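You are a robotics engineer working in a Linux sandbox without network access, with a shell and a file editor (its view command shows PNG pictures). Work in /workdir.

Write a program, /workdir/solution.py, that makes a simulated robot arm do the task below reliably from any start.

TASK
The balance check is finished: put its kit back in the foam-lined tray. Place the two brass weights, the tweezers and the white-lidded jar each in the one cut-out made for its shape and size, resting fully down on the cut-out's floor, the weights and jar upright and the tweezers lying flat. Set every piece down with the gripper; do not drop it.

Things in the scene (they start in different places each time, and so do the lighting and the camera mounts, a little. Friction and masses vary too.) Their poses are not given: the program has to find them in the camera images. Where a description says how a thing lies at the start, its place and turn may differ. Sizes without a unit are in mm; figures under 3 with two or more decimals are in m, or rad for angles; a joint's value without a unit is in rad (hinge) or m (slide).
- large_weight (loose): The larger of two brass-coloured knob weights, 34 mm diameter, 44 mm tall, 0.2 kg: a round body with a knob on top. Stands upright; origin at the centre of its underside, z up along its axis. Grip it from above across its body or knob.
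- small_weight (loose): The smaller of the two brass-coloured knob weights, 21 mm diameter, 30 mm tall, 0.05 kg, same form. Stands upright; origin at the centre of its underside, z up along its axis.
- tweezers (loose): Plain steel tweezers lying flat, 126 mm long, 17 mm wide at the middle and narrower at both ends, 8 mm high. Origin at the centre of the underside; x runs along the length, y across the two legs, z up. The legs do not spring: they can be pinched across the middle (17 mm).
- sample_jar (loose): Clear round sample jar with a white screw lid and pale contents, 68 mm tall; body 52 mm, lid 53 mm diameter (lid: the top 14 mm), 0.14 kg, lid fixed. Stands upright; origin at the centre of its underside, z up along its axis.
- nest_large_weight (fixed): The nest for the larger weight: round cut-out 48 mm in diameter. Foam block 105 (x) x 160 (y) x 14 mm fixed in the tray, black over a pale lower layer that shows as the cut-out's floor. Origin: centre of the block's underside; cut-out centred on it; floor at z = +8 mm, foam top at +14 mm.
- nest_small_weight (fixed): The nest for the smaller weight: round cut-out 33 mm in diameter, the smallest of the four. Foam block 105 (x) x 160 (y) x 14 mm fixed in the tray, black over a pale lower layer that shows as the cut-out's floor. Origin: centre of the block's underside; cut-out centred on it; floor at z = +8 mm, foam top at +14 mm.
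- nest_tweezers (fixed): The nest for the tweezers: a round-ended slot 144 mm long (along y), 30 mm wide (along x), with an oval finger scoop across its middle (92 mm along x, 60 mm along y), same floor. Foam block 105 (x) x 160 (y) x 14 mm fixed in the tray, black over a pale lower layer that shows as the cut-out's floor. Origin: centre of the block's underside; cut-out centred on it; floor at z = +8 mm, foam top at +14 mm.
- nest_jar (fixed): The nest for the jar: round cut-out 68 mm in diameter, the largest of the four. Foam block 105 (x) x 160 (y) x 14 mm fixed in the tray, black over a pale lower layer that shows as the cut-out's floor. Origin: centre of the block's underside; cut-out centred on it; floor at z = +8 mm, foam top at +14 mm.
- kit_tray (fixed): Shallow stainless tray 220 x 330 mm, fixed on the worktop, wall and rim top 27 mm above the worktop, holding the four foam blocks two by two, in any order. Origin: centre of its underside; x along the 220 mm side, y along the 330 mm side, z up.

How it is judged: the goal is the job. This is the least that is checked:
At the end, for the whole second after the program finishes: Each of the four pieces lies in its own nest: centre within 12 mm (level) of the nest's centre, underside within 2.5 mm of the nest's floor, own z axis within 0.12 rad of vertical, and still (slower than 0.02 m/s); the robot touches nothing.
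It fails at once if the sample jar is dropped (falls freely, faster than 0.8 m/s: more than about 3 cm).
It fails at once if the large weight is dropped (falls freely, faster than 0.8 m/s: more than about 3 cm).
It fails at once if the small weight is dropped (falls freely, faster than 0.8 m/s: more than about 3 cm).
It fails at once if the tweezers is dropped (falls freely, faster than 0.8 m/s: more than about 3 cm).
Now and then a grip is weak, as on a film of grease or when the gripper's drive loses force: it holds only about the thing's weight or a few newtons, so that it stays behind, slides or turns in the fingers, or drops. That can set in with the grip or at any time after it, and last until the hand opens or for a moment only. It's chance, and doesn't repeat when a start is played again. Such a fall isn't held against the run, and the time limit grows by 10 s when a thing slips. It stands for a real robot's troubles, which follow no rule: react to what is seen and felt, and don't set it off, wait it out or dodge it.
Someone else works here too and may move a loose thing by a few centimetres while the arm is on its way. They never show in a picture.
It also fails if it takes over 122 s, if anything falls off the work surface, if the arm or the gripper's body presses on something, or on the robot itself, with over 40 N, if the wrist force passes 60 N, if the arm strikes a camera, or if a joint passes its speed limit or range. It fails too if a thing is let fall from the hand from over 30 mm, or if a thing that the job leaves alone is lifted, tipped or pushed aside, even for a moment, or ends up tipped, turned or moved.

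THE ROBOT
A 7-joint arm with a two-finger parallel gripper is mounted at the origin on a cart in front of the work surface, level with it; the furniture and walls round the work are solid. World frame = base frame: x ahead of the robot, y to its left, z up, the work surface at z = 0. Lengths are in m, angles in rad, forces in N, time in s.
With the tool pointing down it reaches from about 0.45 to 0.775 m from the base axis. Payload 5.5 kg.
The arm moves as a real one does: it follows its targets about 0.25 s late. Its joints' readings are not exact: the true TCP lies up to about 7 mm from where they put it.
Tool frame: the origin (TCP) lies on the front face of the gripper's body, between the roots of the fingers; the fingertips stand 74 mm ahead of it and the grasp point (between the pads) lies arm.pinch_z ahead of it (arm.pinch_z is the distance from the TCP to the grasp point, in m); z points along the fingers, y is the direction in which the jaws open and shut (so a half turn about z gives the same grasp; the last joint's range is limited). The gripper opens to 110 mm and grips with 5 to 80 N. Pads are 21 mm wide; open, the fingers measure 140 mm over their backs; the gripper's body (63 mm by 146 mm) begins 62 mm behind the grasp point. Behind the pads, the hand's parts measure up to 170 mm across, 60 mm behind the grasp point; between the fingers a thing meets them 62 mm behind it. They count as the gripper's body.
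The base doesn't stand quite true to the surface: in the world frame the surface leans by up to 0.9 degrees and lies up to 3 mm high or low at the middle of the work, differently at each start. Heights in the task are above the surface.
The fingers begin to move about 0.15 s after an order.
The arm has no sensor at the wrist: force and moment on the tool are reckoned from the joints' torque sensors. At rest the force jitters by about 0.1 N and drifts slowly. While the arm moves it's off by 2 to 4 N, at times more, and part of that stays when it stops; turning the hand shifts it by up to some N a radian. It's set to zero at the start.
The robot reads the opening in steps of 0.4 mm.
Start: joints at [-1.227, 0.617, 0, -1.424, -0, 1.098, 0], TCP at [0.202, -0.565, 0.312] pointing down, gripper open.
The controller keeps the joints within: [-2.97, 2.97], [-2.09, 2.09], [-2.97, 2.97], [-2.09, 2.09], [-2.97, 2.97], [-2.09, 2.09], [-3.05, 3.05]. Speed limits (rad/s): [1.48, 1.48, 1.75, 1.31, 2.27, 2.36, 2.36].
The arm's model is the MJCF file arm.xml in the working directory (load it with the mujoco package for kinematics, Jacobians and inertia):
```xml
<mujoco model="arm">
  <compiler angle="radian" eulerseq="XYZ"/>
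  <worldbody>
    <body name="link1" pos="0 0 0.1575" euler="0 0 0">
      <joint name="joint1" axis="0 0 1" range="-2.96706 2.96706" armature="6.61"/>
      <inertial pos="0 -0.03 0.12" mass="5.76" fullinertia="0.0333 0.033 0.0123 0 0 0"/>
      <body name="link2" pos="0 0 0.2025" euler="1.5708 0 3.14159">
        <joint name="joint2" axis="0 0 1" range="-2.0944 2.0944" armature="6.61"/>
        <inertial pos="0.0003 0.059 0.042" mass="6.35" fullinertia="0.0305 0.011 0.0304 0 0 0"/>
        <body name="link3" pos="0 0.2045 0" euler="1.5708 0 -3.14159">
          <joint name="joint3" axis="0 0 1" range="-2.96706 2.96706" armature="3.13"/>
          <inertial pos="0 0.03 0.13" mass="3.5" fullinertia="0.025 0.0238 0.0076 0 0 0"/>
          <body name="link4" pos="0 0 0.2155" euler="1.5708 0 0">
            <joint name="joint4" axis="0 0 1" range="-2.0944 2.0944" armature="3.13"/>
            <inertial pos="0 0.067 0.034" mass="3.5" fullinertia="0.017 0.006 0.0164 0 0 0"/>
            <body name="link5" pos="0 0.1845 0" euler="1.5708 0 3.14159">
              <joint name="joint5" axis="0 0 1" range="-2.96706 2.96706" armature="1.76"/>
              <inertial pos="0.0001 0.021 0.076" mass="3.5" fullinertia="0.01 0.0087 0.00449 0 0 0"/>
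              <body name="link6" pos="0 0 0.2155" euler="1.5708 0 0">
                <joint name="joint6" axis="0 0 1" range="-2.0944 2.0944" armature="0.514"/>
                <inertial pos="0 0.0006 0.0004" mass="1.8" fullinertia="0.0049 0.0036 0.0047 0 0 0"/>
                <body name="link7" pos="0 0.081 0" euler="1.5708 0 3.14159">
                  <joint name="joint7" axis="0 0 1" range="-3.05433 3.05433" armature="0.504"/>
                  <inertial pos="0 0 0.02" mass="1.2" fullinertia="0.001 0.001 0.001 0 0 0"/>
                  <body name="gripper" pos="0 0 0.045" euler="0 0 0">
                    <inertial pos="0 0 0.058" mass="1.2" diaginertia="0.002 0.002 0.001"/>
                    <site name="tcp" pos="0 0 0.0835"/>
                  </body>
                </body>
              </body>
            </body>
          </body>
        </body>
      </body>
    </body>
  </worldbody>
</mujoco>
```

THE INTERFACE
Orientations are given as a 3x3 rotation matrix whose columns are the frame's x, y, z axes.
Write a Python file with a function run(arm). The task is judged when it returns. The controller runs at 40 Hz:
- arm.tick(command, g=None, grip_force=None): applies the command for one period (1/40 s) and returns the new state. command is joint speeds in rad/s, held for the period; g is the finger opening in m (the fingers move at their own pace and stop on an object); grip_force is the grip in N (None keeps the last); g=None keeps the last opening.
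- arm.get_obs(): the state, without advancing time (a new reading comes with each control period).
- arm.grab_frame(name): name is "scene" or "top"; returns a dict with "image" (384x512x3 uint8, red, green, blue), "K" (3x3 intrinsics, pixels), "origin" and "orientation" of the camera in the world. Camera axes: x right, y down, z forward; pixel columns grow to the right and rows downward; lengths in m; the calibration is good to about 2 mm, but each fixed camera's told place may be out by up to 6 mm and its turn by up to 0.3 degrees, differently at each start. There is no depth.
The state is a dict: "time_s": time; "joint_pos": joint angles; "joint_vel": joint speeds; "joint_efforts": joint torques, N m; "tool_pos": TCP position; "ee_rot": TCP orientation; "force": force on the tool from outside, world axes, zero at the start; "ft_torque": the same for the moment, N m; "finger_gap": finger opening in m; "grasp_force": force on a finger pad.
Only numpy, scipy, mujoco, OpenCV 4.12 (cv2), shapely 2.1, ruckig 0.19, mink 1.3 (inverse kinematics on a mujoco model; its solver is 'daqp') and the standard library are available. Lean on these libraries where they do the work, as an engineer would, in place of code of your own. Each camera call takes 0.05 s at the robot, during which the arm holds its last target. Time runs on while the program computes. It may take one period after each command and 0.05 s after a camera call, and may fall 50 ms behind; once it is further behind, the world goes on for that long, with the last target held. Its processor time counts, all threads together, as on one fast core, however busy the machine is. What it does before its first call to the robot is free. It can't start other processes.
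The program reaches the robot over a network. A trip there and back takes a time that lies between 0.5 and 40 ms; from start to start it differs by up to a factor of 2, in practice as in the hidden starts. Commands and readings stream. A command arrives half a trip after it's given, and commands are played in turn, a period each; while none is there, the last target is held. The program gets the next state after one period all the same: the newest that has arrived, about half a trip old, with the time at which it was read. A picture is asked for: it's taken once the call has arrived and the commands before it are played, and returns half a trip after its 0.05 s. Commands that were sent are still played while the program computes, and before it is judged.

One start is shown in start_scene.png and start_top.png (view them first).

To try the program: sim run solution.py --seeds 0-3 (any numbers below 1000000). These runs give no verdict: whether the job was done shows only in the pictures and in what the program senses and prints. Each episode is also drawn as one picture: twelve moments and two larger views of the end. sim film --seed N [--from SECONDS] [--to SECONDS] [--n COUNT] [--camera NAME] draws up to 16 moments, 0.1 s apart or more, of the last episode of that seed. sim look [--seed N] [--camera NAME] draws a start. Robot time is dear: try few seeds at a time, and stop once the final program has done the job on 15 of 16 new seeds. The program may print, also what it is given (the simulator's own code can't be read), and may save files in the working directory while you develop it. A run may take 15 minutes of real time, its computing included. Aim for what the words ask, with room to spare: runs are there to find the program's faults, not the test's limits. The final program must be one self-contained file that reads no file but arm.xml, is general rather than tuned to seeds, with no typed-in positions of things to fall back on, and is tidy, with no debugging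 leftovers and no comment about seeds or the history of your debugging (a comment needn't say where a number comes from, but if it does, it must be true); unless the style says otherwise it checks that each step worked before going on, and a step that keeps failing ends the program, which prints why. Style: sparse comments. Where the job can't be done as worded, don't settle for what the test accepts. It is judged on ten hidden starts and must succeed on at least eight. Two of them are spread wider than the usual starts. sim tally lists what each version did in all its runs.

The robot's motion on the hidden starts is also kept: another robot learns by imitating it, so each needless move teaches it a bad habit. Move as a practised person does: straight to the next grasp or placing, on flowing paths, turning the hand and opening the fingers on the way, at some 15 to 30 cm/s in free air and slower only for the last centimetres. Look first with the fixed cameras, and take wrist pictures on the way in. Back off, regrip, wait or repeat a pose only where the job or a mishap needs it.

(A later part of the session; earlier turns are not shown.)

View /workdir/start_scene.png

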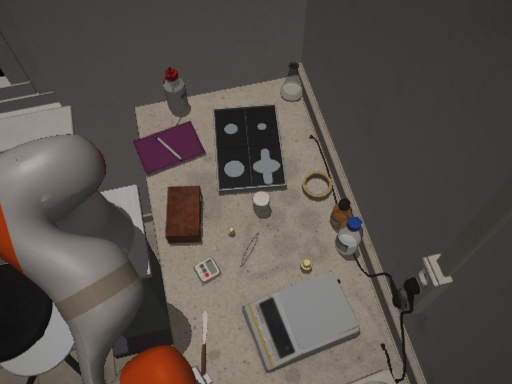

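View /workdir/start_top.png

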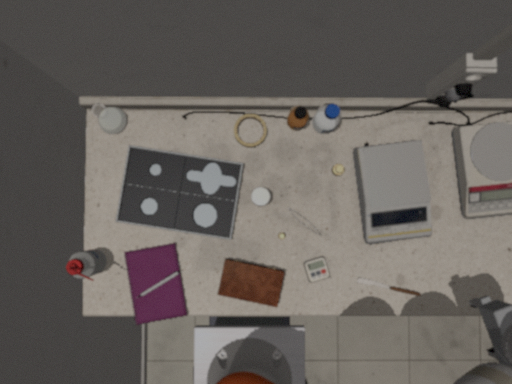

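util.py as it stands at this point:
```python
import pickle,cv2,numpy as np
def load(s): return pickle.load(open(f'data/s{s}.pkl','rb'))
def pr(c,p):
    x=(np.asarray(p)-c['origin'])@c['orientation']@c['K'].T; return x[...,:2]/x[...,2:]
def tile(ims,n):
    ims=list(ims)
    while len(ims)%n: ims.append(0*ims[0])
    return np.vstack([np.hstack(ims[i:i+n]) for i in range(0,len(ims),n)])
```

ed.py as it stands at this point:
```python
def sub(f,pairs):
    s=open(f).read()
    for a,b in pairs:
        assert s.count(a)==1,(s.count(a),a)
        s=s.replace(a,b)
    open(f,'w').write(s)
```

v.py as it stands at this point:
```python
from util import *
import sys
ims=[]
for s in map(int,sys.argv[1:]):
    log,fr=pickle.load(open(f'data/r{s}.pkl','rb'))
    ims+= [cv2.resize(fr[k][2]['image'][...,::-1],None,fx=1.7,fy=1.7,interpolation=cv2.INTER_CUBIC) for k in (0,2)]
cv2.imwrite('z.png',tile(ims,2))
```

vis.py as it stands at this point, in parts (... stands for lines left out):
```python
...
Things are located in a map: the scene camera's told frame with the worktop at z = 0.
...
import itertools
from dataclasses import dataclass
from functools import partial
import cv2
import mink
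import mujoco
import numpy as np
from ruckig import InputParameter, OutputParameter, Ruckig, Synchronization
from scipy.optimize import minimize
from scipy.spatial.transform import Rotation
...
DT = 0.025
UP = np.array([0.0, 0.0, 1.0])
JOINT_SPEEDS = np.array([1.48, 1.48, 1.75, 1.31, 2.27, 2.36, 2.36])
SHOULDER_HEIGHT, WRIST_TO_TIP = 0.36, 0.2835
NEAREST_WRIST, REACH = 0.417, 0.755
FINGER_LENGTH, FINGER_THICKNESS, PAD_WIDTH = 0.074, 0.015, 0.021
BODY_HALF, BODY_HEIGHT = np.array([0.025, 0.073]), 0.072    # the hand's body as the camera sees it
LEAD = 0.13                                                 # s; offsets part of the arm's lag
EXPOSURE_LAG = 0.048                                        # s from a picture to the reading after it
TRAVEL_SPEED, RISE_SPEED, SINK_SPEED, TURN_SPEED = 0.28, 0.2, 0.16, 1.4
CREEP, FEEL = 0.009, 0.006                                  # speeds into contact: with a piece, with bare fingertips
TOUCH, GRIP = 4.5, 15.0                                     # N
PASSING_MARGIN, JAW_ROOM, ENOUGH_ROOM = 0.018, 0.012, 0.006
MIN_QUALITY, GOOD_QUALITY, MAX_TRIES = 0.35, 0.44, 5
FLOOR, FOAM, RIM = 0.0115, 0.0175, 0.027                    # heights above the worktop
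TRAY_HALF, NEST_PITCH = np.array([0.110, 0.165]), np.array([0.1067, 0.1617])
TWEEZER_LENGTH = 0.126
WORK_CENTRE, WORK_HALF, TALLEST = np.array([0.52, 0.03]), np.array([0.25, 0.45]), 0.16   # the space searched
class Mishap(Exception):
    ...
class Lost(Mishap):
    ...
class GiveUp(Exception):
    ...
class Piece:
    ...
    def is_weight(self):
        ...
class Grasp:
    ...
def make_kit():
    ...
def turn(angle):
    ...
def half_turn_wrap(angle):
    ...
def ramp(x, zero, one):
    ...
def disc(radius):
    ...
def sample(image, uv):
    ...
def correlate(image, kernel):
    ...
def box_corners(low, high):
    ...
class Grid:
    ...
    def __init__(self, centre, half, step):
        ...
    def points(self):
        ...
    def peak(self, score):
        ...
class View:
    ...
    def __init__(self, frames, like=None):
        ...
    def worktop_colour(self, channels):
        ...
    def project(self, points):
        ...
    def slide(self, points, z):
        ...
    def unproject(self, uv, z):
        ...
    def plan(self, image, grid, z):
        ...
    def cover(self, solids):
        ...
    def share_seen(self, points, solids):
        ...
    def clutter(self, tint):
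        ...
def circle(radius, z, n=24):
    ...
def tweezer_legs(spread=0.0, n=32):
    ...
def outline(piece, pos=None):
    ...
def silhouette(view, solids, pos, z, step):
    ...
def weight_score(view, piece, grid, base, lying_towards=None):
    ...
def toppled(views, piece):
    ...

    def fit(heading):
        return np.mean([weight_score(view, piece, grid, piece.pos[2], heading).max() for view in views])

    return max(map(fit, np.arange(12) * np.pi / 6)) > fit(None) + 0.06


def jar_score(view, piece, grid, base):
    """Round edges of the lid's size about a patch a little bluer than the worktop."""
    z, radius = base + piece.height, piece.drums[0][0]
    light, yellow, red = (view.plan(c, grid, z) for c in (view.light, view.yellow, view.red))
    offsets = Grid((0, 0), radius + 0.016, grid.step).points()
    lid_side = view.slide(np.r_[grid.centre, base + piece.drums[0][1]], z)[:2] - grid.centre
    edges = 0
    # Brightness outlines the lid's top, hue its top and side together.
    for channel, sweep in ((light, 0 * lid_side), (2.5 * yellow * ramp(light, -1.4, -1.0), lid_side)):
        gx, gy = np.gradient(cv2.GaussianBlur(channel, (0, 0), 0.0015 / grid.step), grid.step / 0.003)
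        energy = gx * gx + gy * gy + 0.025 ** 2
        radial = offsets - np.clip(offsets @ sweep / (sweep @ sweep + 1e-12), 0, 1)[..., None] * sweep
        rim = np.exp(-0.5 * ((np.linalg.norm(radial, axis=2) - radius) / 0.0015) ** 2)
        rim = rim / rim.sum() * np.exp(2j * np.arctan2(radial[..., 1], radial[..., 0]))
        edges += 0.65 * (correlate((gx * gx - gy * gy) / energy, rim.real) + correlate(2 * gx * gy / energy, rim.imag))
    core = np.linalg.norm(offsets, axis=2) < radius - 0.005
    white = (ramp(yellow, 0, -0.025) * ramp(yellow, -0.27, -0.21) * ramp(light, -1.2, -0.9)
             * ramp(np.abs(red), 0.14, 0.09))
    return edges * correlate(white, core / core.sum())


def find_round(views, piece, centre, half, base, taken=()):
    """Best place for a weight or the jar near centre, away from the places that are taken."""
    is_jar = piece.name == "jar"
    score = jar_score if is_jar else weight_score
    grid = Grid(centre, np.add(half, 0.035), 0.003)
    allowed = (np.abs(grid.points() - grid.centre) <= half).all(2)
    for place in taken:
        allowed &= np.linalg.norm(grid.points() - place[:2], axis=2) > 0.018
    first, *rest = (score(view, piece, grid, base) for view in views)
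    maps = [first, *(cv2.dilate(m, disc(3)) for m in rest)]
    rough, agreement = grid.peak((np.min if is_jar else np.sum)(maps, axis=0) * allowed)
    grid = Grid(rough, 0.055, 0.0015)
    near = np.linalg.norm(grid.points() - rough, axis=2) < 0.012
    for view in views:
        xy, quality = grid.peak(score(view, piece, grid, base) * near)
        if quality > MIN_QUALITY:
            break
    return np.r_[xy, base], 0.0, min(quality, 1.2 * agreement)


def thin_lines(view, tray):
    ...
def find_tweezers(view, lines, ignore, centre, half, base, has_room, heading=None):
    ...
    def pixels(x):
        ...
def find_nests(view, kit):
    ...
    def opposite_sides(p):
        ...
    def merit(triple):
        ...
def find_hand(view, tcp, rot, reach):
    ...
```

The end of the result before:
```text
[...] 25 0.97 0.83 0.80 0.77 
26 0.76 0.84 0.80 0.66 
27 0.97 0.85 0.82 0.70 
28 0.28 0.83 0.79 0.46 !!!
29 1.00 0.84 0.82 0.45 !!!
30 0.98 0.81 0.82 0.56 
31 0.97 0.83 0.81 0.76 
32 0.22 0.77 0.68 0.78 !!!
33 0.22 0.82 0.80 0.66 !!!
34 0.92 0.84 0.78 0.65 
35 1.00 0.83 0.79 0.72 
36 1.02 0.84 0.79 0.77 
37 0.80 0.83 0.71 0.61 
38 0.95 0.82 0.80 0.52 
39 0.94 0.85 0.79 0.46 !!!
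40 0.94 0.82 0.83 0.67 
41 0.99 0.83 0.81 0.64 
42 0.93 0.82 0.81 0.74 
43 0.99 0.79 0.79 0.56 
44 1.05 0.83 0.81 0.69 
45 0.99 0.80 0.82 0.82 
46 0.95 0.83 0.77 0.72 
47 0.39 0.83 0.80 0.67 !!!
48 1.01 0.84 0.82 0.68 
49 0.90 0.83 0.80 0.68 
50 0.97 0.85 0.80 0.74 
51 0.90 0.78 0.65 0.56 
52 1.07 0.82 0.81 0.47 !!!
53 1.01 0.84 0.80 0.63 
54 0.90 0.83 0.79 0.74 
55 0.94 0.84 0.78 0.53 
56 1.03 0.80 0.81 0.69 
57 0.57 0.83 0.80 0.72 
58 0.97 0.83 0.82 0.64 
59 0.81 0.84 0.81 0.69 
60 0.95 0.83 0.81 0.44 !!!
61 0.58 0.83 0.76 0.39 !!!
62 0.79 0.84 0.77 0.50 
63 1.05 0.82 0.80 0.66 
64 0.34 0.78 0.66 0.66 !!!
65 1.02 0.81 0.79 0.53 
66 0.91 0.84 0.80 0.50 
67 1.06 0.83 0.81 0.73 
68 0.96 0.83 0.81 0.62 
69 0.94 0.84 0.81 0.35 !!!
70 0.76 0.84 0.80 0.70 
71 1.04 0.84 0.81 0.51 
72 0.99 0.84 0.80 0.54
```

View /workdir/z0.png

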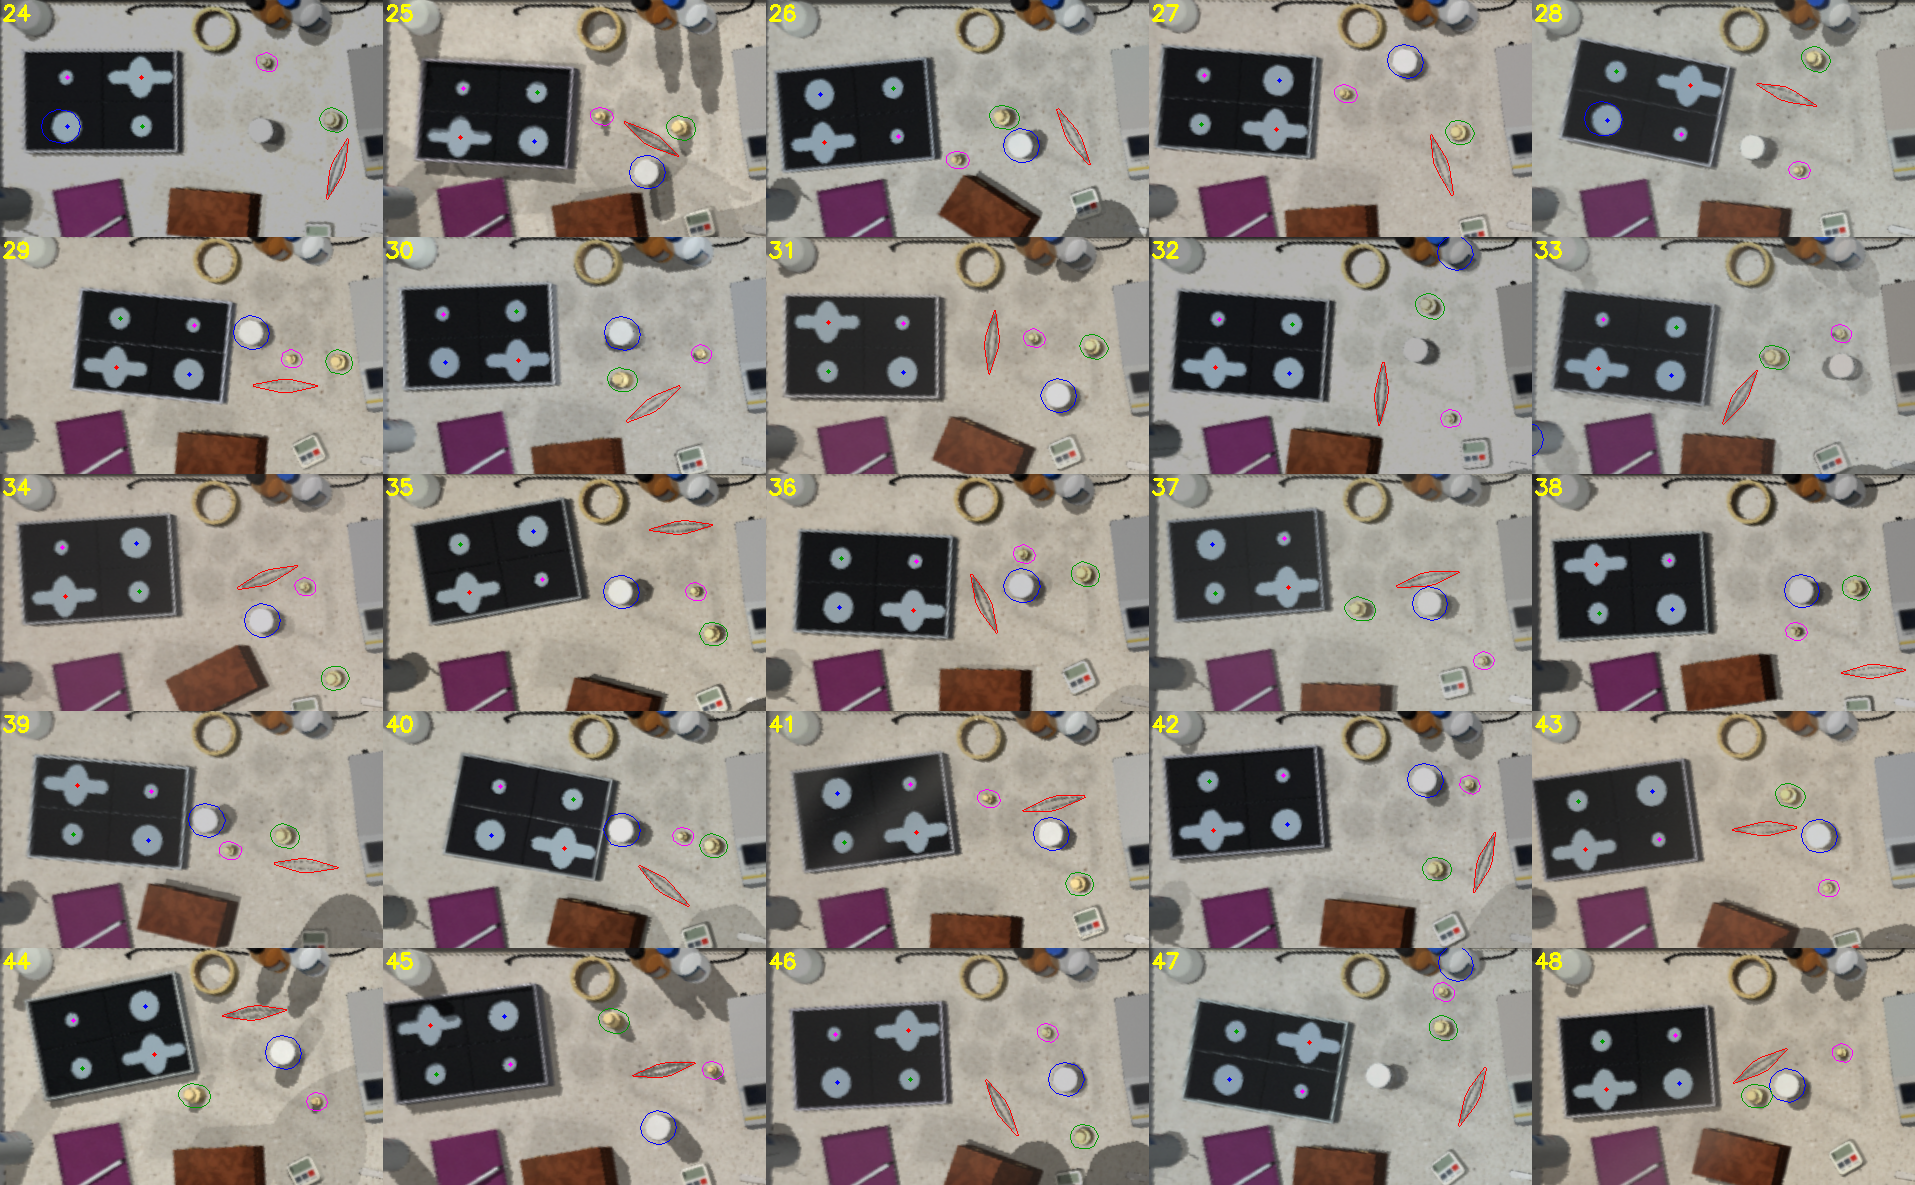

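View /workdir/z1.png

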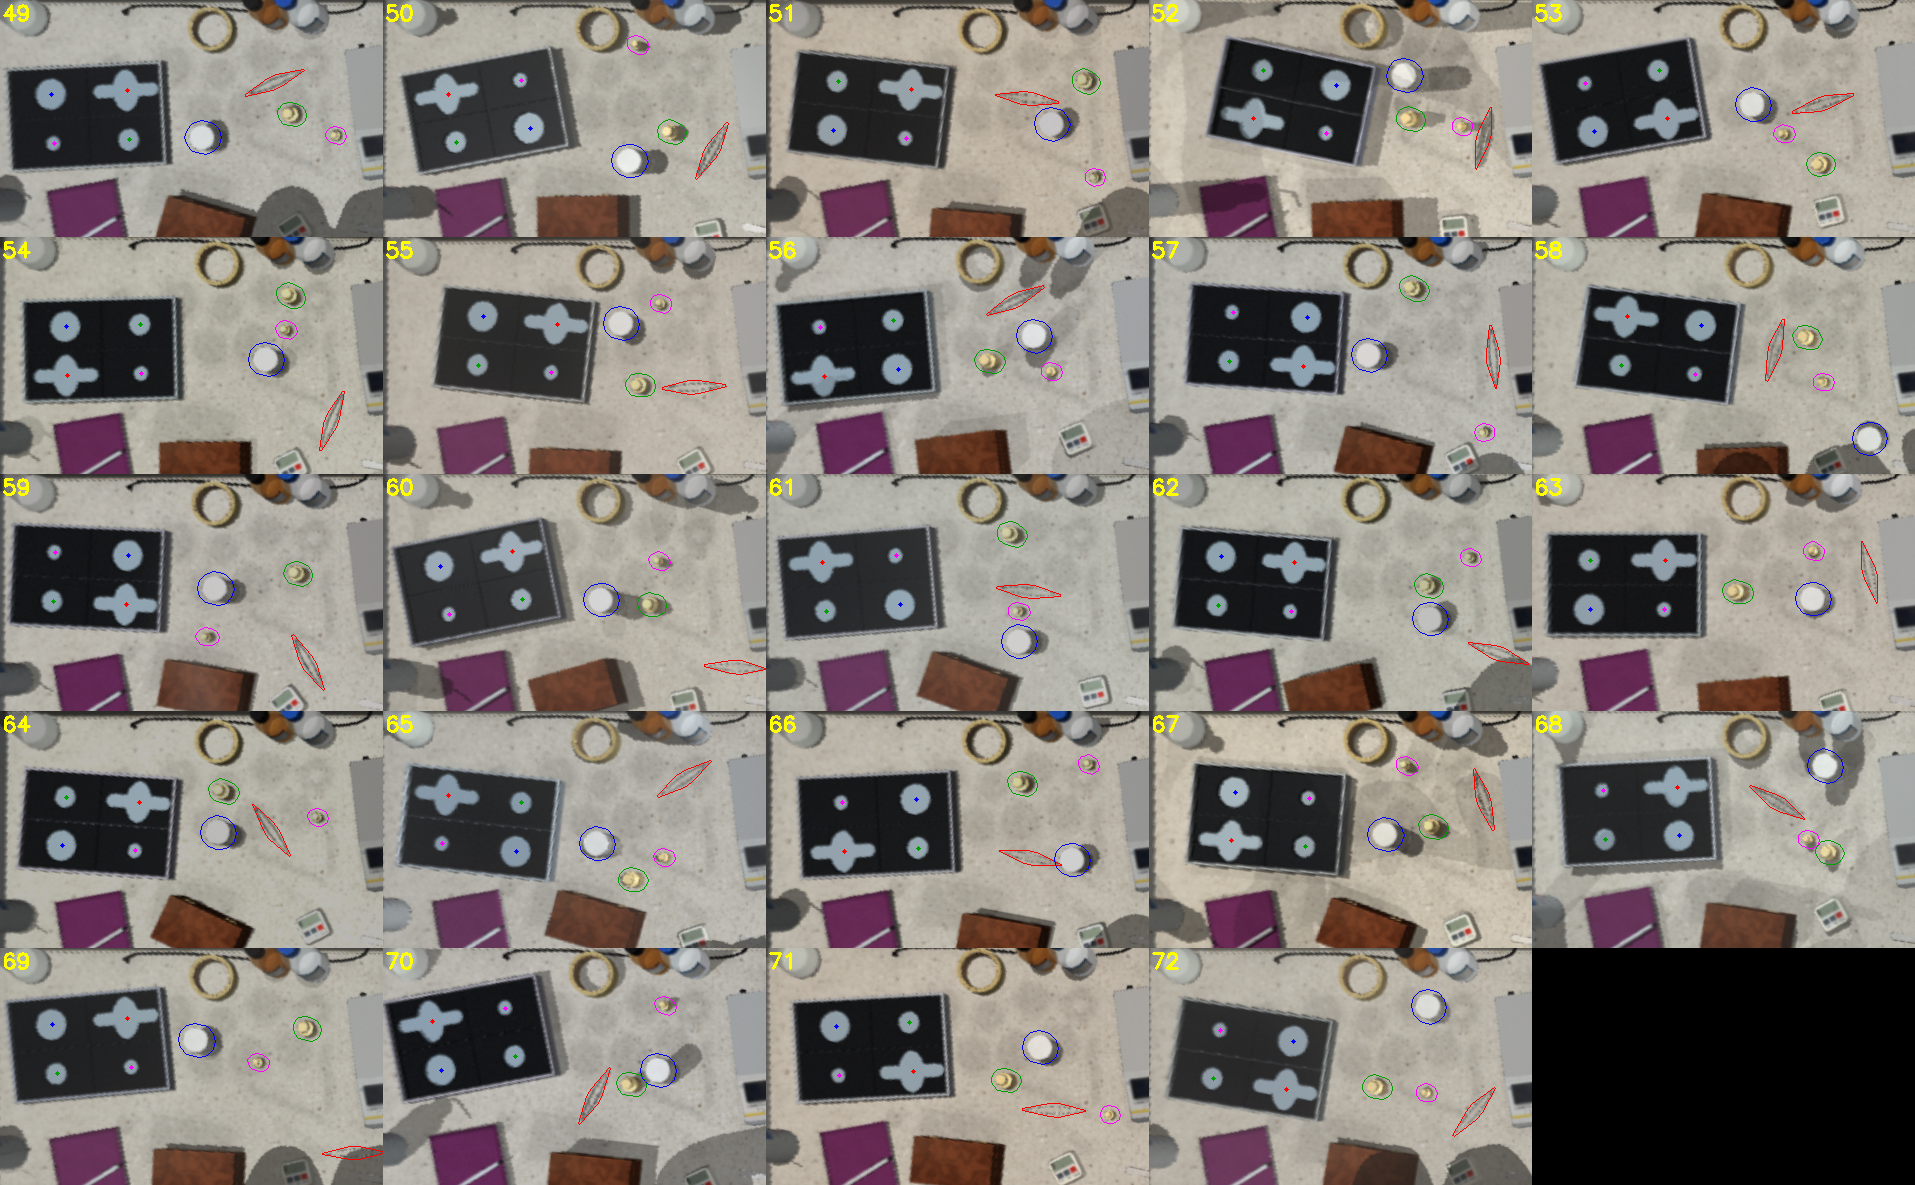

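```bash
cd /workdir; cat > u8.py <<'E'
from util import *
import sys
def LOG(*a): pass
exec(open('vis.py').read()+open('ctl.py').read())
ims=[]
for s in (24,28,32,33,47,64,57,61,25):
    log,fr=pickle.load(open(f'data/r{s}.pkl','rb'))
    S,T=View([fr[0][2],fr[1][2]]),View([fr[2][2]]); kit=make_kit(); T.origin[:2]+=(find_nests(S,kit)[0]-find_nests(T,kit)[0]).mean(0)
    pos,_,q=find_round([S],kit[1],(.5,-.12),.15,0)
    g=Grid(pos,.06,.0006); o=[]
    for V in (S,T):
        ims+=[V.plan(V.rgb,g,.068)[::-1,::-1,::-1].astype('u1')]+[cv2.cvtColor((np.clip(i,0,1)[::-1,::-1]*255).astype('u1'),8) for i in (ramp(V.plan(V.light,g,.068),-.6,.3),ramp(V.plan(V.yellow,g,.068),-.1,.1),ramp(V.plan(V.red,g,.068),-.1,.1))]
        o+=[np.round([np.median(V.plan(c,Grid(pos,.012,.003),.068)) for c in (V.light,V.yellow,V.red)],3)]
    print(s,np.round(pos*1e3),'%.2f'%q,*o)
cv2.imwrite('z.png',tile(ims,8))
E
python u8.py
```

View /workdir/z.png

```text
24 [ 487. -122.    0.] 0.53 [ 0.012 -0.018 -0.002] [ 0.001 -0.002  0.   ]
28 [452. -37.   0.] 0.67 [ 0.197 -0.021 -0.008] [ 0.119 -0.003  0.014]
32 [ 524. -135.    0.] 0.40 [ 0.015 -0.016  0.002] [ 0.004 -0.003  0.   ]
33 [ 485. -241.    0.] 0.08 [ 0.08  -0.     0.023] [0.026 0.001 0.013]
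47 [494. -56.   0.] 0.90 [ 0.209 -0.03  -0.006] [ 0.124 -0.012  0.008]
64 [507. -30.   0.] 0.83 [ 0.049 -0.059 -0.01 ] [ 0.007 -0.016 -0.002]
57 [513. -35.   0.] 0.92 [ 0.191 -0.031  0.006] [ 0.104 -0.018  0.005]
61 [ 409. -104.    0.] 0.80 [ 0.151 -0.033  0.003] [ 0.066 -0.021  0.001]
25 [ 401. -128.    0.] 0.97 [ 0.207 -0.065 -0.032] [ 0.146 -0.037 -0.019]
```

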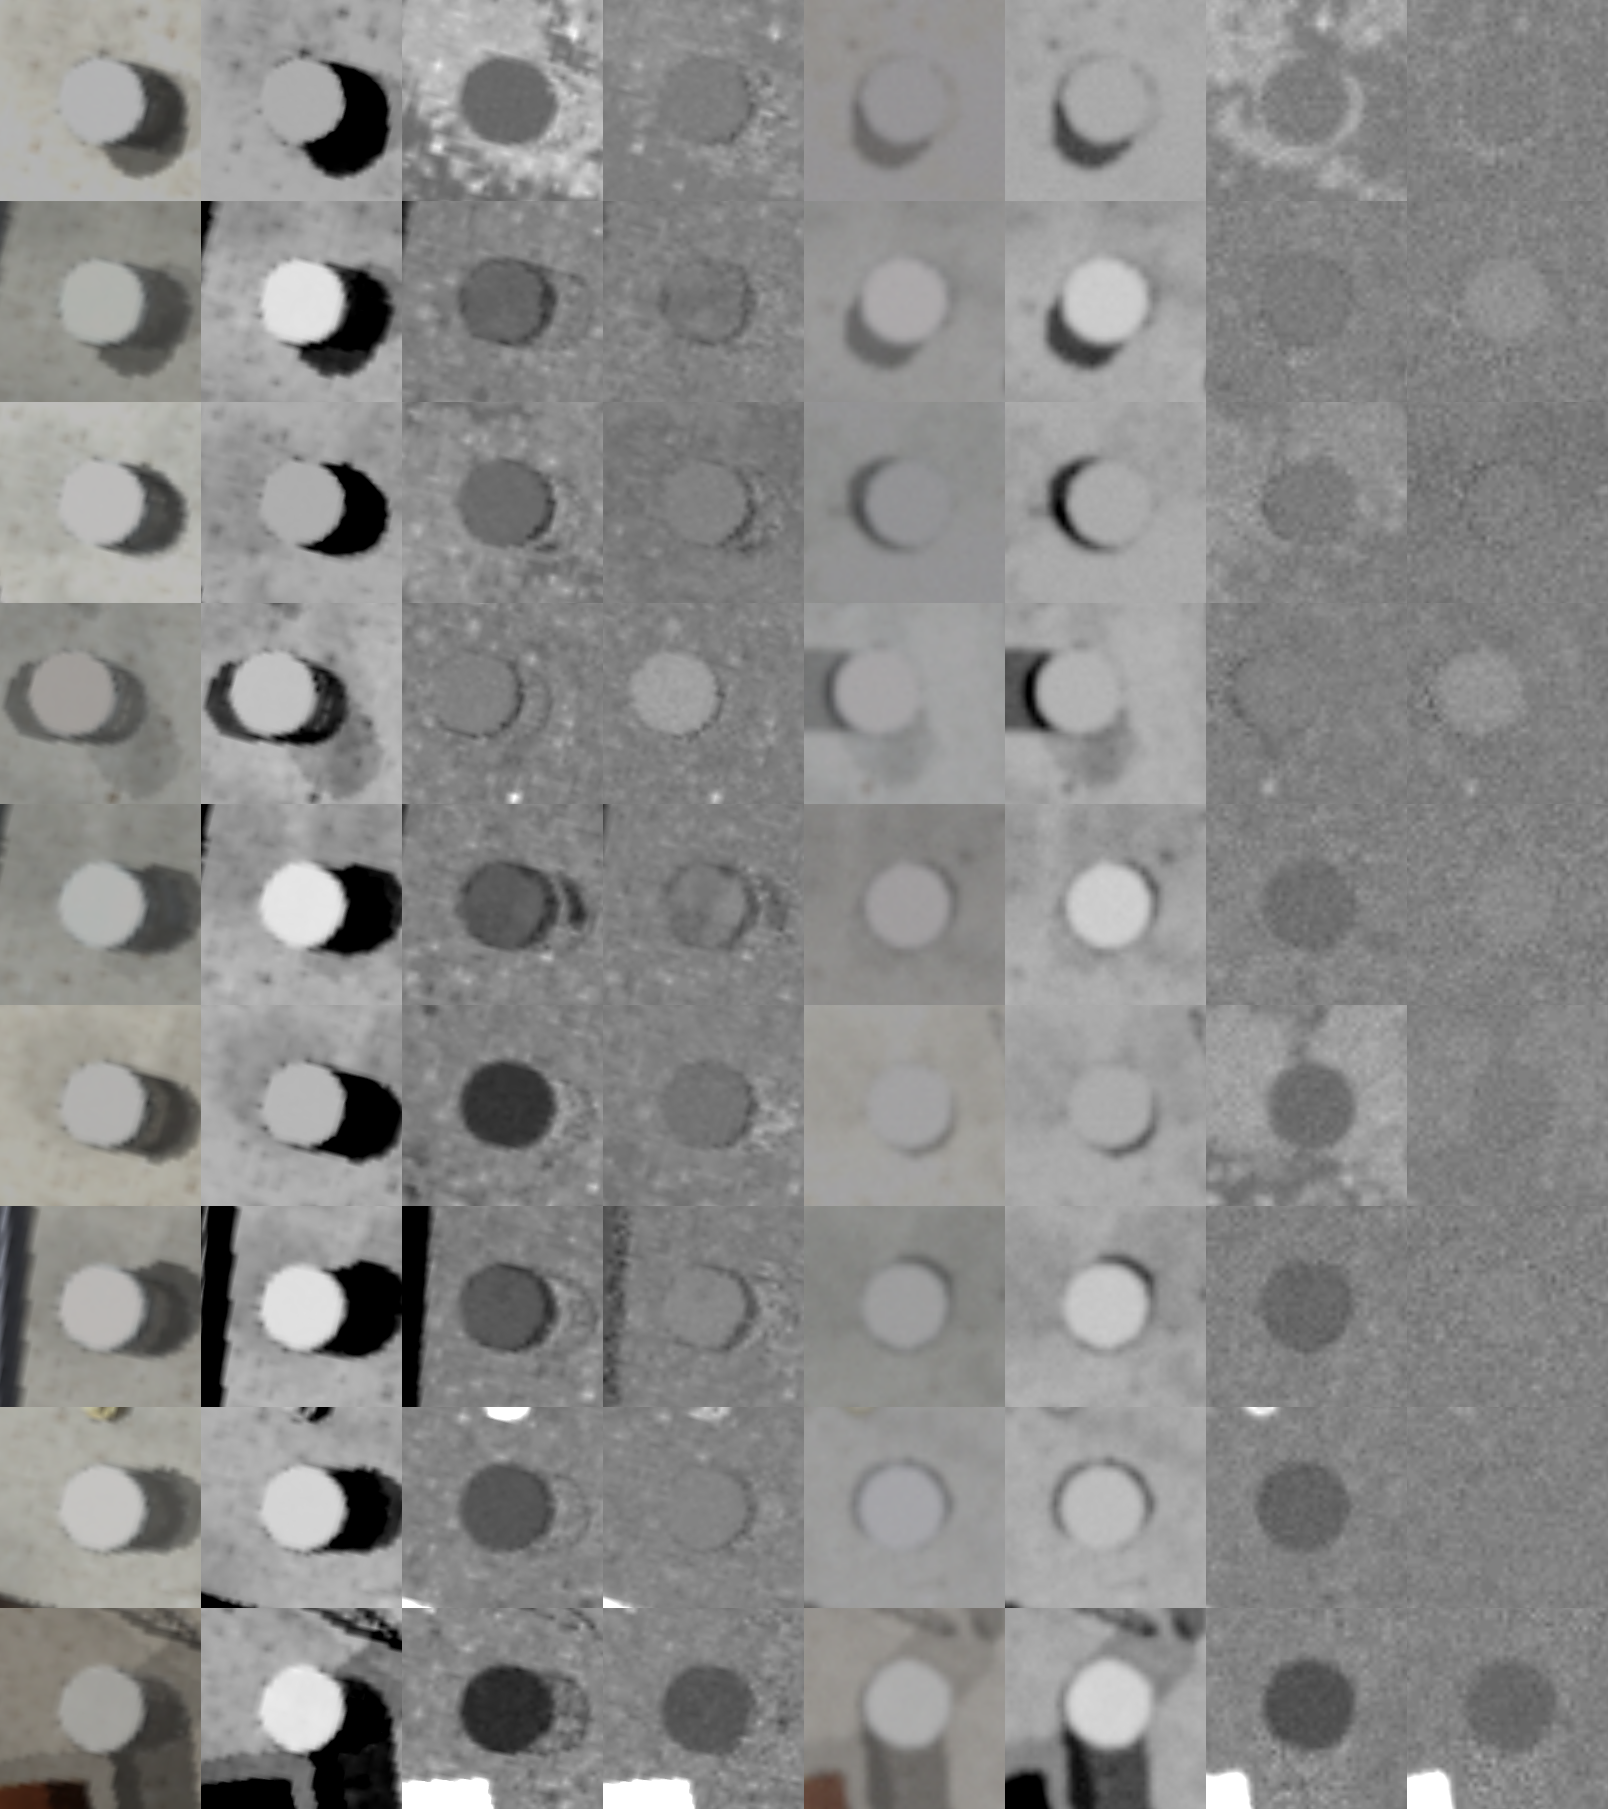

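```bash
cd /workdir; python - <<'E'
s=open('vis.py').read()
a=s.index("def jar_score"); b=s.index("def find_round")
s=s[:a]+'''def jar_score(view, piece, grid, base):
    """Round edges of the lid's size about an even, colourless patch."""
    z, radius = base + piece.height, piece.drums[0][0]
    light, yellow, red = (view.plan(c, grid, z) for c in (view.light, view.yellow, view.red))
    offsets = Grid((0, 0), radius + 0.016, grid.step).points()
    lid_side = view.slide(np.r_[grid.centre, base + piece.drums[0][1]], z)[:2] - grid.centre
    edges = []
    # Brightness outlines the lid's top, hue its top and side together.
    for channel, sweep in ((light, 0 * lid_side), (2.5 * yellow * ramp(light, -1.4, -1.0), lid_side)):
        gx, gy = np.gradient(cv2.GaussianBlur(channel, (0, 0), 0.0015 / grid.step), grid.step / 0.003)
        energy = gx * gx + gy * gy + 0.02 ** 2
        radial = offsets - np.clip(offsets @ sweep / (sweep @ sweep + 1e-12), 0, 1)[..., None] * sweep
        rim = np.exp(-0.5 * ((np.linalg.norm(radial, axis=2) - radius) / 0.0015) ** 2)
        rim = rim / rim.sum() * np.exp(2j * np.arctan2(radial[..., 1], radial[..., 0]))
        edges.append(correlate((gx * gx - gy * gy) / energy, rim.real) + correlate(2 * gx * gy / energy, rim.imag))
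    distance = np.linalg.norm(offsets, axis=2)
    core, band = distance < radius - 0.005, np.abs(distance - radius - 0.006) < 0.006
    white = (ramp(yellow, 0.09, 0.05) * ramp(yellow, -0.27, -0.21) * ramp(light, -1.2, -0.9)
             * ramp(np.abs(red), 0.14, 0.09))
    ringed = correlate(ramp(yellow, 0.1, 0.2), band / band.sum())
    return (0.85 * edges[0] + 0.4 * edges[1]) * correlate(white, core / core.sum()) * ramp(ringed, 0.5, 0.2)


'''+s[b:]
open('vis.py','w').write(s)
E
cat > u9.py <<'E'
from util import *
import sys
def LOG(*a): pass
exec(open('vis.py').read()+open('ctl.py').read())
R=[]
for s in range(73):
    log,fr=pickle.load(open(f'data/r{s}.pkl','rb'))
    S,T=View([fr[0][2],fr[1][2]]),View([fr[2][2]]); kit=make_kit(); T.origin[:2]+=(find_nests(S,kit)[0]-find_nests(T,kit)[0]).mean(0)
    pos,_,q=find_round([S,T],kit[1],WORK_CENTRE,WORK_HALF,0)
    g=Grid(WORK_CENTRE,WORK_HALF+.035,.003); P=g.points(); ok=(abs(P-g.centre)<=WORK_HALF).all(2); near=np.linalg.norm(P-pos[:2],axis=2)<.02
    a,b=jar_score(S,kit[1],g,0),cv2.dilate(jar_score(T,kit[1],g,0),disc(3)); m=np.minimum(a,b)
    r=[q,(a*near).max(),(b*near).max(),(m*ok*~near).max(),(a*ok*~near*(P[...,1]<.1)).max()]; R.append(r)
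    if min(r[:3])<.6 or r[3]>.3 or r[4]>.35: print(s,np.round(pos[:2]*1e3),'q %.2f S %.2f T %.2f falseboth %.2f falseS %.2f'%tuple(r),np.round(g.peak(m*ok*~near)[0]*1e3),np.round(g.peak(a*ok*~near*(P[...,1]<.1))[0]*1e3))
print(np.min(R,0).round(2),np.median(R,0).round(2),np.max(R,0).round(2))
E
python u9.py
```

```text
0 [ 440. -111.] q 1.00 S 0.98 T 0.92 falseboth 0.42 falseS 0.55 [740. 382.] [ 740. -221.]
1 [534. -43.] q 1.01 S 1.00 T 1.02 falseboth 0.43 falseS 0.50 [744. 373.] [ 739. -214.]
2 [531. -65.] q 0.96 S 0.92 T 0.93 falseboth 0.44 falseS 0.55 [734. 383.] [ 740. -216.]
3 [531.  15.] q 0.97 S 0.96 T 1.05 falseboth 0.42 falseS 0.53 [734. 369.] [ 736. -219.]
4 [ 534. -179.] q 0.79 S 0.72 T 0.72 falseboth 0.47 falseS 0.54 [725. 377.] [ 734. -218.]
5 [ 538. -182.] q 0.76 S 0.75 T 0.74 falseboth 0.49 falseS 0.54 [732. 377.] [ 734. -229.]
6 [532.  23.] q 0.69 S 0.69 T 0.66 falseboth 0.43 falseS 0.50 [740. 378.] [ 325. -231.]
7 [ 463. -177.] q 0.91 S 0.89 T 0.76 falseboth 0.45 falseS 0.54 [734. 378.] [ 739. -221.]
8 [ 597. -163.] q 0.84 S 0.81 T 0.78 falseboth 0.54 falseS 0.55 [743. 368.] [ 750. -225.]
9 [518.  11.] q 0.92 S 0.86 T 0.89 falseboth 0.48 falseS 0.49 [737. 378.] [ 734. -219.]
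10 [568.   0.] q 0.98 S 0.98 T 1.01 falseboth 0.39 falseS 0.51 [ 731. -209.] [ 740. -218.]
11 [ 623. -173.] q 1.03 S 0.99 T 0.96 falseboth 0.41 falseS 0.56 [726. 366.] [ 733. -225.]
12 [511. -91.] q 0.93 S 0.92 T 0.81 falseboth 0.43 falseS 0.51 [740. 368.] [ 743. -225.]
13 [ 425. -109.] q 0.97 S 0.94 T 1.03 falseboth 0.40 falseS 0.53 [740. 373.] [ 742. -222.]
14 [630. -85.] q 0.95 S 0.90 T 1.03 falseboth 0.41 falseS 0.55 [ 727. -208.] [ 741. -215.]
15 [ 561. -129.] q 0.74 S 0.84 T 0.62 falseboth 0.41 falseS 0.54 [738. 377.] [ 736. -219.]
16 [ 481. -228.] q 0.79 S 0.75 T 0.73 falseboth 0.46 falseS 0.53 [744. 379.] [ 748. -216.]
17 [525. -91.] q 1.01 S 0.97 T 1.06 falseboth 0.46 falseS 0.54 [737. 380.] [ 742. -219.]
18 [ 403. -241.] q 0.94 S 0.92 T 0.93 falseboth 0.42 falseS 0.52 [ 731. -214.] [ 740. -224.]
19 [440. -57.] q 0.87 S 0.86 T 0.97 falseboth 0.42 falseS 0.53 [726. 375.] [ 734. -222.]
20 [ 482. -262.] q 0.97 S 0.90 T 0.89 falseboth 0.43 falseS 0.61 [ 733. -213.] [ 739. -216.]
21 [555. -16.] q 1.00 S 1.00 T 0.89 falseboth 0.40 falseS 0.51 [740. 382.] [ 746. -217.]
22 [ 436. -120.] q 0.76 S 0.71 T 0.80 falseboth 0.46 falseS 0.54 [726. 371.] [ 718. -231.]
23 [ 505. -188.] q 1.03 S 1.00 T 1.03 falseboth 0.46 falseS 0.55 [734. 375.] [ 736. -211.]
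24 [ 487. -123.] q 0.59 S 0.64 T 0.49 falseboth 0.48 falseS 0.49 [734. 372.] [ 272. -242.]
25 [ 401. -128.] q 0.97 S 0.93 T 0.99 falseboth 0.38 falseS 0.51 [736. 362.] [ 326. -164.]
26 [ 455. -107.] q 0.94 S 0.89 T 0.81 falseboth 0.42 falseS 0.54 [ 720. -211.] [ 736. -216.]
27 [ 633. -111.] q 0.96 S 0.94 T 0.97 falseboth 0.39 falseS 0.51 [738. 381.] [ 741. -219.]
28 [452. -37.] q 0.76 S 0.82 T 0.63 falseboth 0.41 falseS 0.50 [734. 383.] [ 731. -210.]
29 [562. -99.] q 0.98 S 1.01 T 0.97 falseboth 0.41 falseS 0.49 [737. 369.] [ 738. -236.]
30 [558. -74.] q 0.98 S 0.97 T 0.93 falseboth 0.39 falseS 0.52 [ 739. -208.] [ 740. -213.]
31 [ 427. -189.] q 0.95 S 0.94 T 0.85 falseboth 0.45 falseS 0.54 [732. 378.] [ 733. -214.]
32 [ 523. -135.] q 0.55 S 0.58 T 0.46 falseboth 0.39 falseS 0.50 [726. 373.] [ 730. -216.]
33 [ 489. -224.] q 0.52 S 0.67 T 0.43 falseboth 0.34 falseS 0.55 [398. 299.] [ 737. -221.]
34 [ 455. -125.] q 0.88 S 0.84 T 0.90 falseboth 0.45 falseS 0.55 [734. 370.] [ 739. -223.]
35 [514. -73.] q 0.97 S 0.96 T 1.01 falseboth 0.43 falseS 0.55 [740. 363.] [ 727. -243.]
36 [ 527. -110.] q 0.98 S 0.94 T 0.92 falseboth 0.49 falseS 0.51 [740. 381.] [ 746. -217.]
37 [ 489. -162.] q 0.81 S 0.80 T 0.68 falseboth 0.41 falseS 0.52 [ 486. -184.] [ 739. -217.]
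38 [ 516. -138.] q 0.92 S 0.88 T 0.82 falseboth 0.49 falseS 0.53 [734. 363.] [ 733. -231.]
39 [532.  -7.] q 0.93 S 0.93 T 0.91 falseboth 0.44 falseS 0.52 [750. 373.] [ 748. -225.]
40 [513. -74.] q 0.96 S 0.94 T 0.98 falseboth 0.44 falseS 0.53 [738. 384.] [ 746. -213.]
41 [ 503. -172.] q 0.98 S 0.93 T 0.99 falseboth 0.42 falseS 0.55 [741. 371.] [ 740. -216.]
42 [ 617. -152.] q 0.97 S 0.91 T 0.86 falseboth 0.41 falseS 0.48 [740. 369.] [ 742. -227.]
43 [ 499. -176.] q 0.96 S 0.90 T 0.95 falseboth 0.43 falseS 0.53 [740. 387.] [ 740. -214.]
44 [ 542. -167.] q 1.04 S 0.97 T 0.98 falseboth 0.40 falseS 0.53 [746. 371.] [ 493. -176.]
45 [ 384. -152.] q 0.97 S 0.95 T 0.97 falseboth 0.45 falseS 0.61 [718. 378.] [ 334. -219.]
46 [ 486. -203.] q 0.93 S 0.86 T 0.87 falseboth 0.49 falseS 0.54 [728. 367.] [ 738. -225.]
47 [494. -56.] q 0.93 S 0.88 T 0.77 falseboth 0.41 falseS 0.54 [738. 369.] [ 742. -222.]
48 [ 474. -108.] q 1.01 S 0.99 T 1.06 falseboth 0.45 falseS 0.58 [734. 357.] [ 727. -240.]
49 [474.  -1.] q 0.91 S 0.89 T 0.86 falseboth 0.43 falseS 0.52 [732. 382.] [ 737. -216.]
50 [423. -91.] q 0.97 S 0.96 T 0.89 falseboth 0.44 falseS 0.60 [733. 368.] [ 724. -236.]
51 [ 500. -173.] q 0.84 S 0.79 T 0.83 falseboth 0.50 falseS 0.54 [725. 372.] [ 721. -233.]
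52 [ 603. -110.] q 1.07 S 1.03 T 1.03 falseboth 0.42 falseS 0.51 [732. 368.] [ 744. -221.]
53 [543. -36.] q 1.01 S 1.01 T 1.03 falseboth 0.40 falseS 0.50 [744. 381.] [ 745. -214.]
54 [ 505. -133.] q 0.87 S 0.86 T 0.78 falseboth 0.42 falseS 0.51 [740. 366.] [ 741. -230.]
55 [581. -73.] q 0.94 S 0.91 T 0.88 falseboth 0.45 falseS 0.53 [728. 369.] [ 739. -224.]
56 [ 553. -136.] q 1.03 S 1.02 T 0.98 falseboth 0.38 falseS 0.50 [746. 374.] [ 748. -219.]
57 [513. -36.] q 0.90 S 0.91 T 0.75 falseboth 0.42 falseS 0.49 [ 722. -225.] [ 733. -231.]
58 [ 339. -282.] q 1.01 S 0.96 T 0.91 falseboth 0.39 falseS 0.56 [734. 371.] [ 735. -230.]
59 [520. -26.] q 0.87 S 0.86 T 0.72 falseboth 0.41 falseS 0.60 [725. 372.] [ 736. -219.]
60 [498. -31.] q 0.93 S 0.90 T 0.97 falseboth 0.45 falseS 0.52 [567. 312.] [ 738. -228.]
61 [ 409. -105.] q 0.78 S 0.77 T 0.65 falseboth 0.44 falseS 0.54 [738. 372.] [ 304. -259.]
62 [ 456. -164.] q 0.74 S 0.68 T 0.70 falseboth 0.44 falseS 0.50 [735. 368.] [ 740. -225.]
63 [ 500. -163.] q 1.03 S 1.00 T 0.98 falseboth 0.40 falseS 0.54 [744. 381.] [ 745. -221.]
64 [506. -31.] q 0.62 S 0.76 T 0.52 falseboth 0.43 falseS 0.49 [730. 363.] [ 733. -226.]
65 [483. -22.] q 1.03 S 1.00 T 0.94 falseboth 0.36 falseS 0.54 [400. 266.] [ 738. -217.]
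66 [ 448. -217.] q 0.85 S 0.78 T 0.94 falseboth 0.44 falseS 0.53 [731. 362.] [ 721. -243.]
67 [502. -70.] q 1.05 S 1.04 T 1.03 falseboth 0.48 falseS 0.54 [732. 363.] [ 731. -222.]
68 [ 645. -188.] q 0.96 S 0.92 T 1.02 falseboth 0.38 falseS 0.52 [744. 375.] [ 669. -246.]
69 [567.  14.] q 0.94 S 0.95 T 0.93 falseboth 0.42 falseS 0.52 [728. 382.] [ 735. -220.]
70 [ 504. -152.] q 0.97 S 0.92 T 0.81 falseboth 0.40 falseS 0.55 [ 728. -208.] [ 532. -217.]
71 [ 551. -148.] q 1.02 S 0.97 T 0.98 falseboth 0.40 falseS 0.53 [746. 374.] [ 751. -221.]
72 [ 638. -160.] q 0.99 S 0.93 T 1.00 falseboth 0.39 falseS 0.57 [ 724. -211.] [ 736. -218.]
[0.52 0.58 0.43 0.34 0.48] [0.95 0.92 0.91 0.42 0.53] [1.07 1.04 1.06 0.54 0.61]
```

```bash
cd /workdir; python - <<'E'
from ed import sub
sub('vis.py',[("""    edges = []
""","""    edges, busy = [], []
"""),
("""        edges.append(corr""","""        busy.append(ramp(np.hypot(gx, gy), 0.02, 0.06))
        edges.append(corr"""),
("""    white = (ramp(yellow, 0.09, 0.05) * ramp(yellow, -0.27, -0.21) * ramp(light, -1.2, -0.9)
             * ramp(np.abs(red), 0.14, 0.09))
""","""    white = (ramp(yellow, 0.09, 0.05) * ramp(yellow, -0.27, -0.21) * ramp(light, -1.2, -0.9)
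             * ramp(np.abs(red), 0.14, 0.09) * (1 - busy[0]))
"""),
("distance < radius - 0.005, np.abs","distance < radius - 0.007, np.abs"),
("""    for place in taken:
""","""    allowed &= np.linalg.norm(grid.points(), axis=2) < REACH
    for place in taken:
""")])
E
sed -i 's/ok=(abs(P-g.centre)<=WORK_HALF).all(2);/ok=(abs(P-g.centre)<=WORK_HALF).all(2)\&(np.linalg.norm(P,axis=2)<REACH);/; s/r\[3\]>.3 or r\[4\]>.35/r[3]>.33 or r[4]>.4/' u9.py; python u9.py
```

```text
0 [ 440. -111.] q 1.01 S 0.96 T 0.90 falseboth 0.35 falseS 0.33 [403. 261.] [547. -24.]
1 [534. -43.] q 1.01 S 0.98 T 0.99 falseboth 0.34 falseS 0.29 [728. 119.] [577.   1.]
2 [531. -65.] q 0.95 S 0.88 T 0.91 falseboth 0.37 falseS 0.34 [403. 266.] [425.  98.]
3 [531.  15.] q 0.96 S 0.95 T 1.03 falseboth 0.36 falseS 0.30 [409. 224.] [581.  15.]
4 [ 534. -178.] q 0.79 S 0.72 T 0.69 falseboth 0.37 falseS 0.34 [398. 261.] [635.  49.]
5 [ 537. -182.] q 0.76 S 0.73 T 0.70 falseboth 0.35 falseS 0.34 [398. 279.] [ 680. -195.]
7 [ 463. -177.] q 0.88 S 0.88 T 0.74 falseboth 0.37 falseS 0.35 [400. 264.] [ 675. -193.]
8 [ 597. -163.] q 0.84 S 0.79 T 0.77 falseboth 0.36 falseS 0.36 [619. 126.] [ 687. -194.]
10 [569.   0.] q 0.98 S 0.97 T 0.97 falseboth 0.35 falseS 0.37 [409. 278.] [383.  90.]
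11 [ 623. -173.] q 1.03 S 0.95 T 0.95 falseboth 0.30 falseS 0.44 [387. 296.] [ 568. -236.]
12 [510. -91.] q 0.93 S 0.91 T 0.79 falseboth 0.35 falseS 0.31 [405. 251.] [436.  28.]
15 [ 561. -130.] q 0.73 S 0.83 T 0.61 falseboth 0.35 falseS 0.29 [406. 267.] [ 636. -332.]
17 [524. -91.] q 1.01 S 0.93 T 1.04 falseboth 0.33 falseS 0.34 [403. 248.] [ 697. -106.]
18 [ 403. -241.] q 0.94 S 0.92 T 0.89 falseboth 0.37 falseS 0.35 [416. 223.] [ 283. -193.]
19 [440. -57.] q 0.87 S 0.83 T 0.96 falseboth 0.34 falseS 0.30 [395. 251.] [631.  47.]
21 [556. -16.] q 1.00 S 1.00 T 0.87 falseboth 0.35 falseS 0.27 [410. 251.] [651.  63.]
23 [ 505. -188.] q 1.03 S 1.00 T 1.02 falseboth 0.34 falseS 0.34 [412. 228.] [ 272. -202.]
24 [ 487. -123.] q 0.58 S 0.64 T 0.49 falseboth 0.31 falseS 0.33 [405. 232.] [ 691. -109.]
25 [ 401. -128.] q 0.97 S 0.89 T 0.97 falseboth 0.26 falseS 0.43 [662. 326.] [ 691. -118.]
27 [ 633. -111.] q 0.96 S 0.93 T 0.96 falseboth 0.36 falseS 0.28 [409. 239.] [494.  45.]
29 [562. -99.] q 0.98 S 1.00 T 0.93 falseboth 0.38 falseS 0.32 [414. 256.] [ 690. -193.]
32 [ 524. -135.] q 0.52 S 0.56 T 0.43 falseboth 0.36 falseS 0.32 [402. 238.] [ 676. -195.]
33 [ 489. -224.] q 0.52 S 0.66 T 0.43 falseboth 0.33 falseS 0.33 [398. 299.] [444.  20.]
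36 [ 527. -111.] q 0.98 S 0.92 T 0.92 falseboth 0.33 falseS 0.34 [398. 311.] [ 699. -103.]
39 [532.  -7.] q 0.93 S 0.93 T 0.87 falseboth 0.39 falseS 0.30 [417. 235.] [ 706. -112.]
41 [ 503. -172.] q 0.97 S 0.90 T 0.96 falseboth 0.34 falseS 0.30 [395. 303.] [703. -25.]
44 [ 542. -167.] q 1.04 S 0.94 T 0.96 falseboth 0.32 falseS 0.46 [409. 270.] [ 494. -176.]
45 [ 384. -152.] q 0.97 S 0.94 T 0.96 falseboth 0.31 falseS 0.58 [400. 237.] [ 335. -219.]
46 [ 486. -203.] q 0.93 S 0.84 T 0.87 falseboth 0.36 falseS 0.34 [401. 265.] [ 694. -111.]
47 [494. -56.] q 0.92 S 0.85 T 0.77 falseboth 0.35 falseS 0.35 [402. 263.] [373.  75.]
50 [424. -91.] q 0.97 S 0.95 T 0.85 falseboth 0.40 falseS 0.44 [491. 124.] [ 421. -146.]
51 [ 500. -173.] q 0.83 S 0.78 T 0.80 falseboth 0.35 falseS 0.32 [399. 247.] [ 673. -192.]
53 [543. -36.] q 1.01 S 1.01 T 1.02 falseboth 0.36 falseS 0.33 [409. 246.] [641.  51.]
54 [ 505. -133.] q 0.86 S 0.86 T 0.78 falseboth 0.25 falseS 0.41 [395. 300.] [ 679. -199.]
55 [580. -73.] q 0.94 S 0.91 T 0.85 falseboth 0.33 falseS 0.39 [406. 221.] [ 694. -109.]
58 [ 339. -282.] q 1.01 S 0.91 T 0.88 falseboth 0.37 falseS 0.33 [408. 235.] [ 679. -196.]
60 [497. -31.] q 0.93 S 0.87 T 0.93 falseboth 0.40 falseS 0.37 [568. 312.] [441. -59.]
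61 [ 409. -105.] q 0.71 S 0.77 T 0.59 falseboth 0.32 falseS 0.32 [396. 305.] [ 698. -109.]
62 [ 457. -164.] q 0.74 S 0.66 T 0.67 falseboth 0.38 falseS 0.31 [404. 269.] [375.  76.]
64 [506. -30.] q 0.56 S 0.73 T 0.46 falseboth 0.36 falseS 0.32 [398. 262.] [ 673. -198.]
66 [ 449. -217.] q 0.85 S 0.78 T 0.92 falseboth 0.33 falseS 0.33 [386. 311.] [ 673. -202.]
67 [502. -70.] q 1.04 S 1.01 T 1.02 falseboth 0.34 falseS 0.40 [402. 247.] [ 691. -295.]
68 [ 645. -188.] q 0.95 S 0.89 T 0.97 falseboth 0.27 falseS 0.51 [374. -43.] [ 669. -246.]
70 [ 504. -152.] q 0.95 S 0.89 T 0.79 falseboth 0.23 falseS 0.49 [724. 140.] [ 532. -217.]
71 [ 551. -148.] q 1.02 S 0.95 T 0.97 falseboth 0.34 falseS 0.34 [409. 254.] [ 705. -106.]
72 [ 638. -159.] q 0.98 S 0.93 T 0.97 falseboth 0.36 falseS 0.28 [563. 129.] [ 693. -103.]
[0.52 0.56 0.43 0.22 0.27] [0.95 0.89 0.89 0.33 0.34] [1.04 1.01 1.04 0.4  0.58]
```

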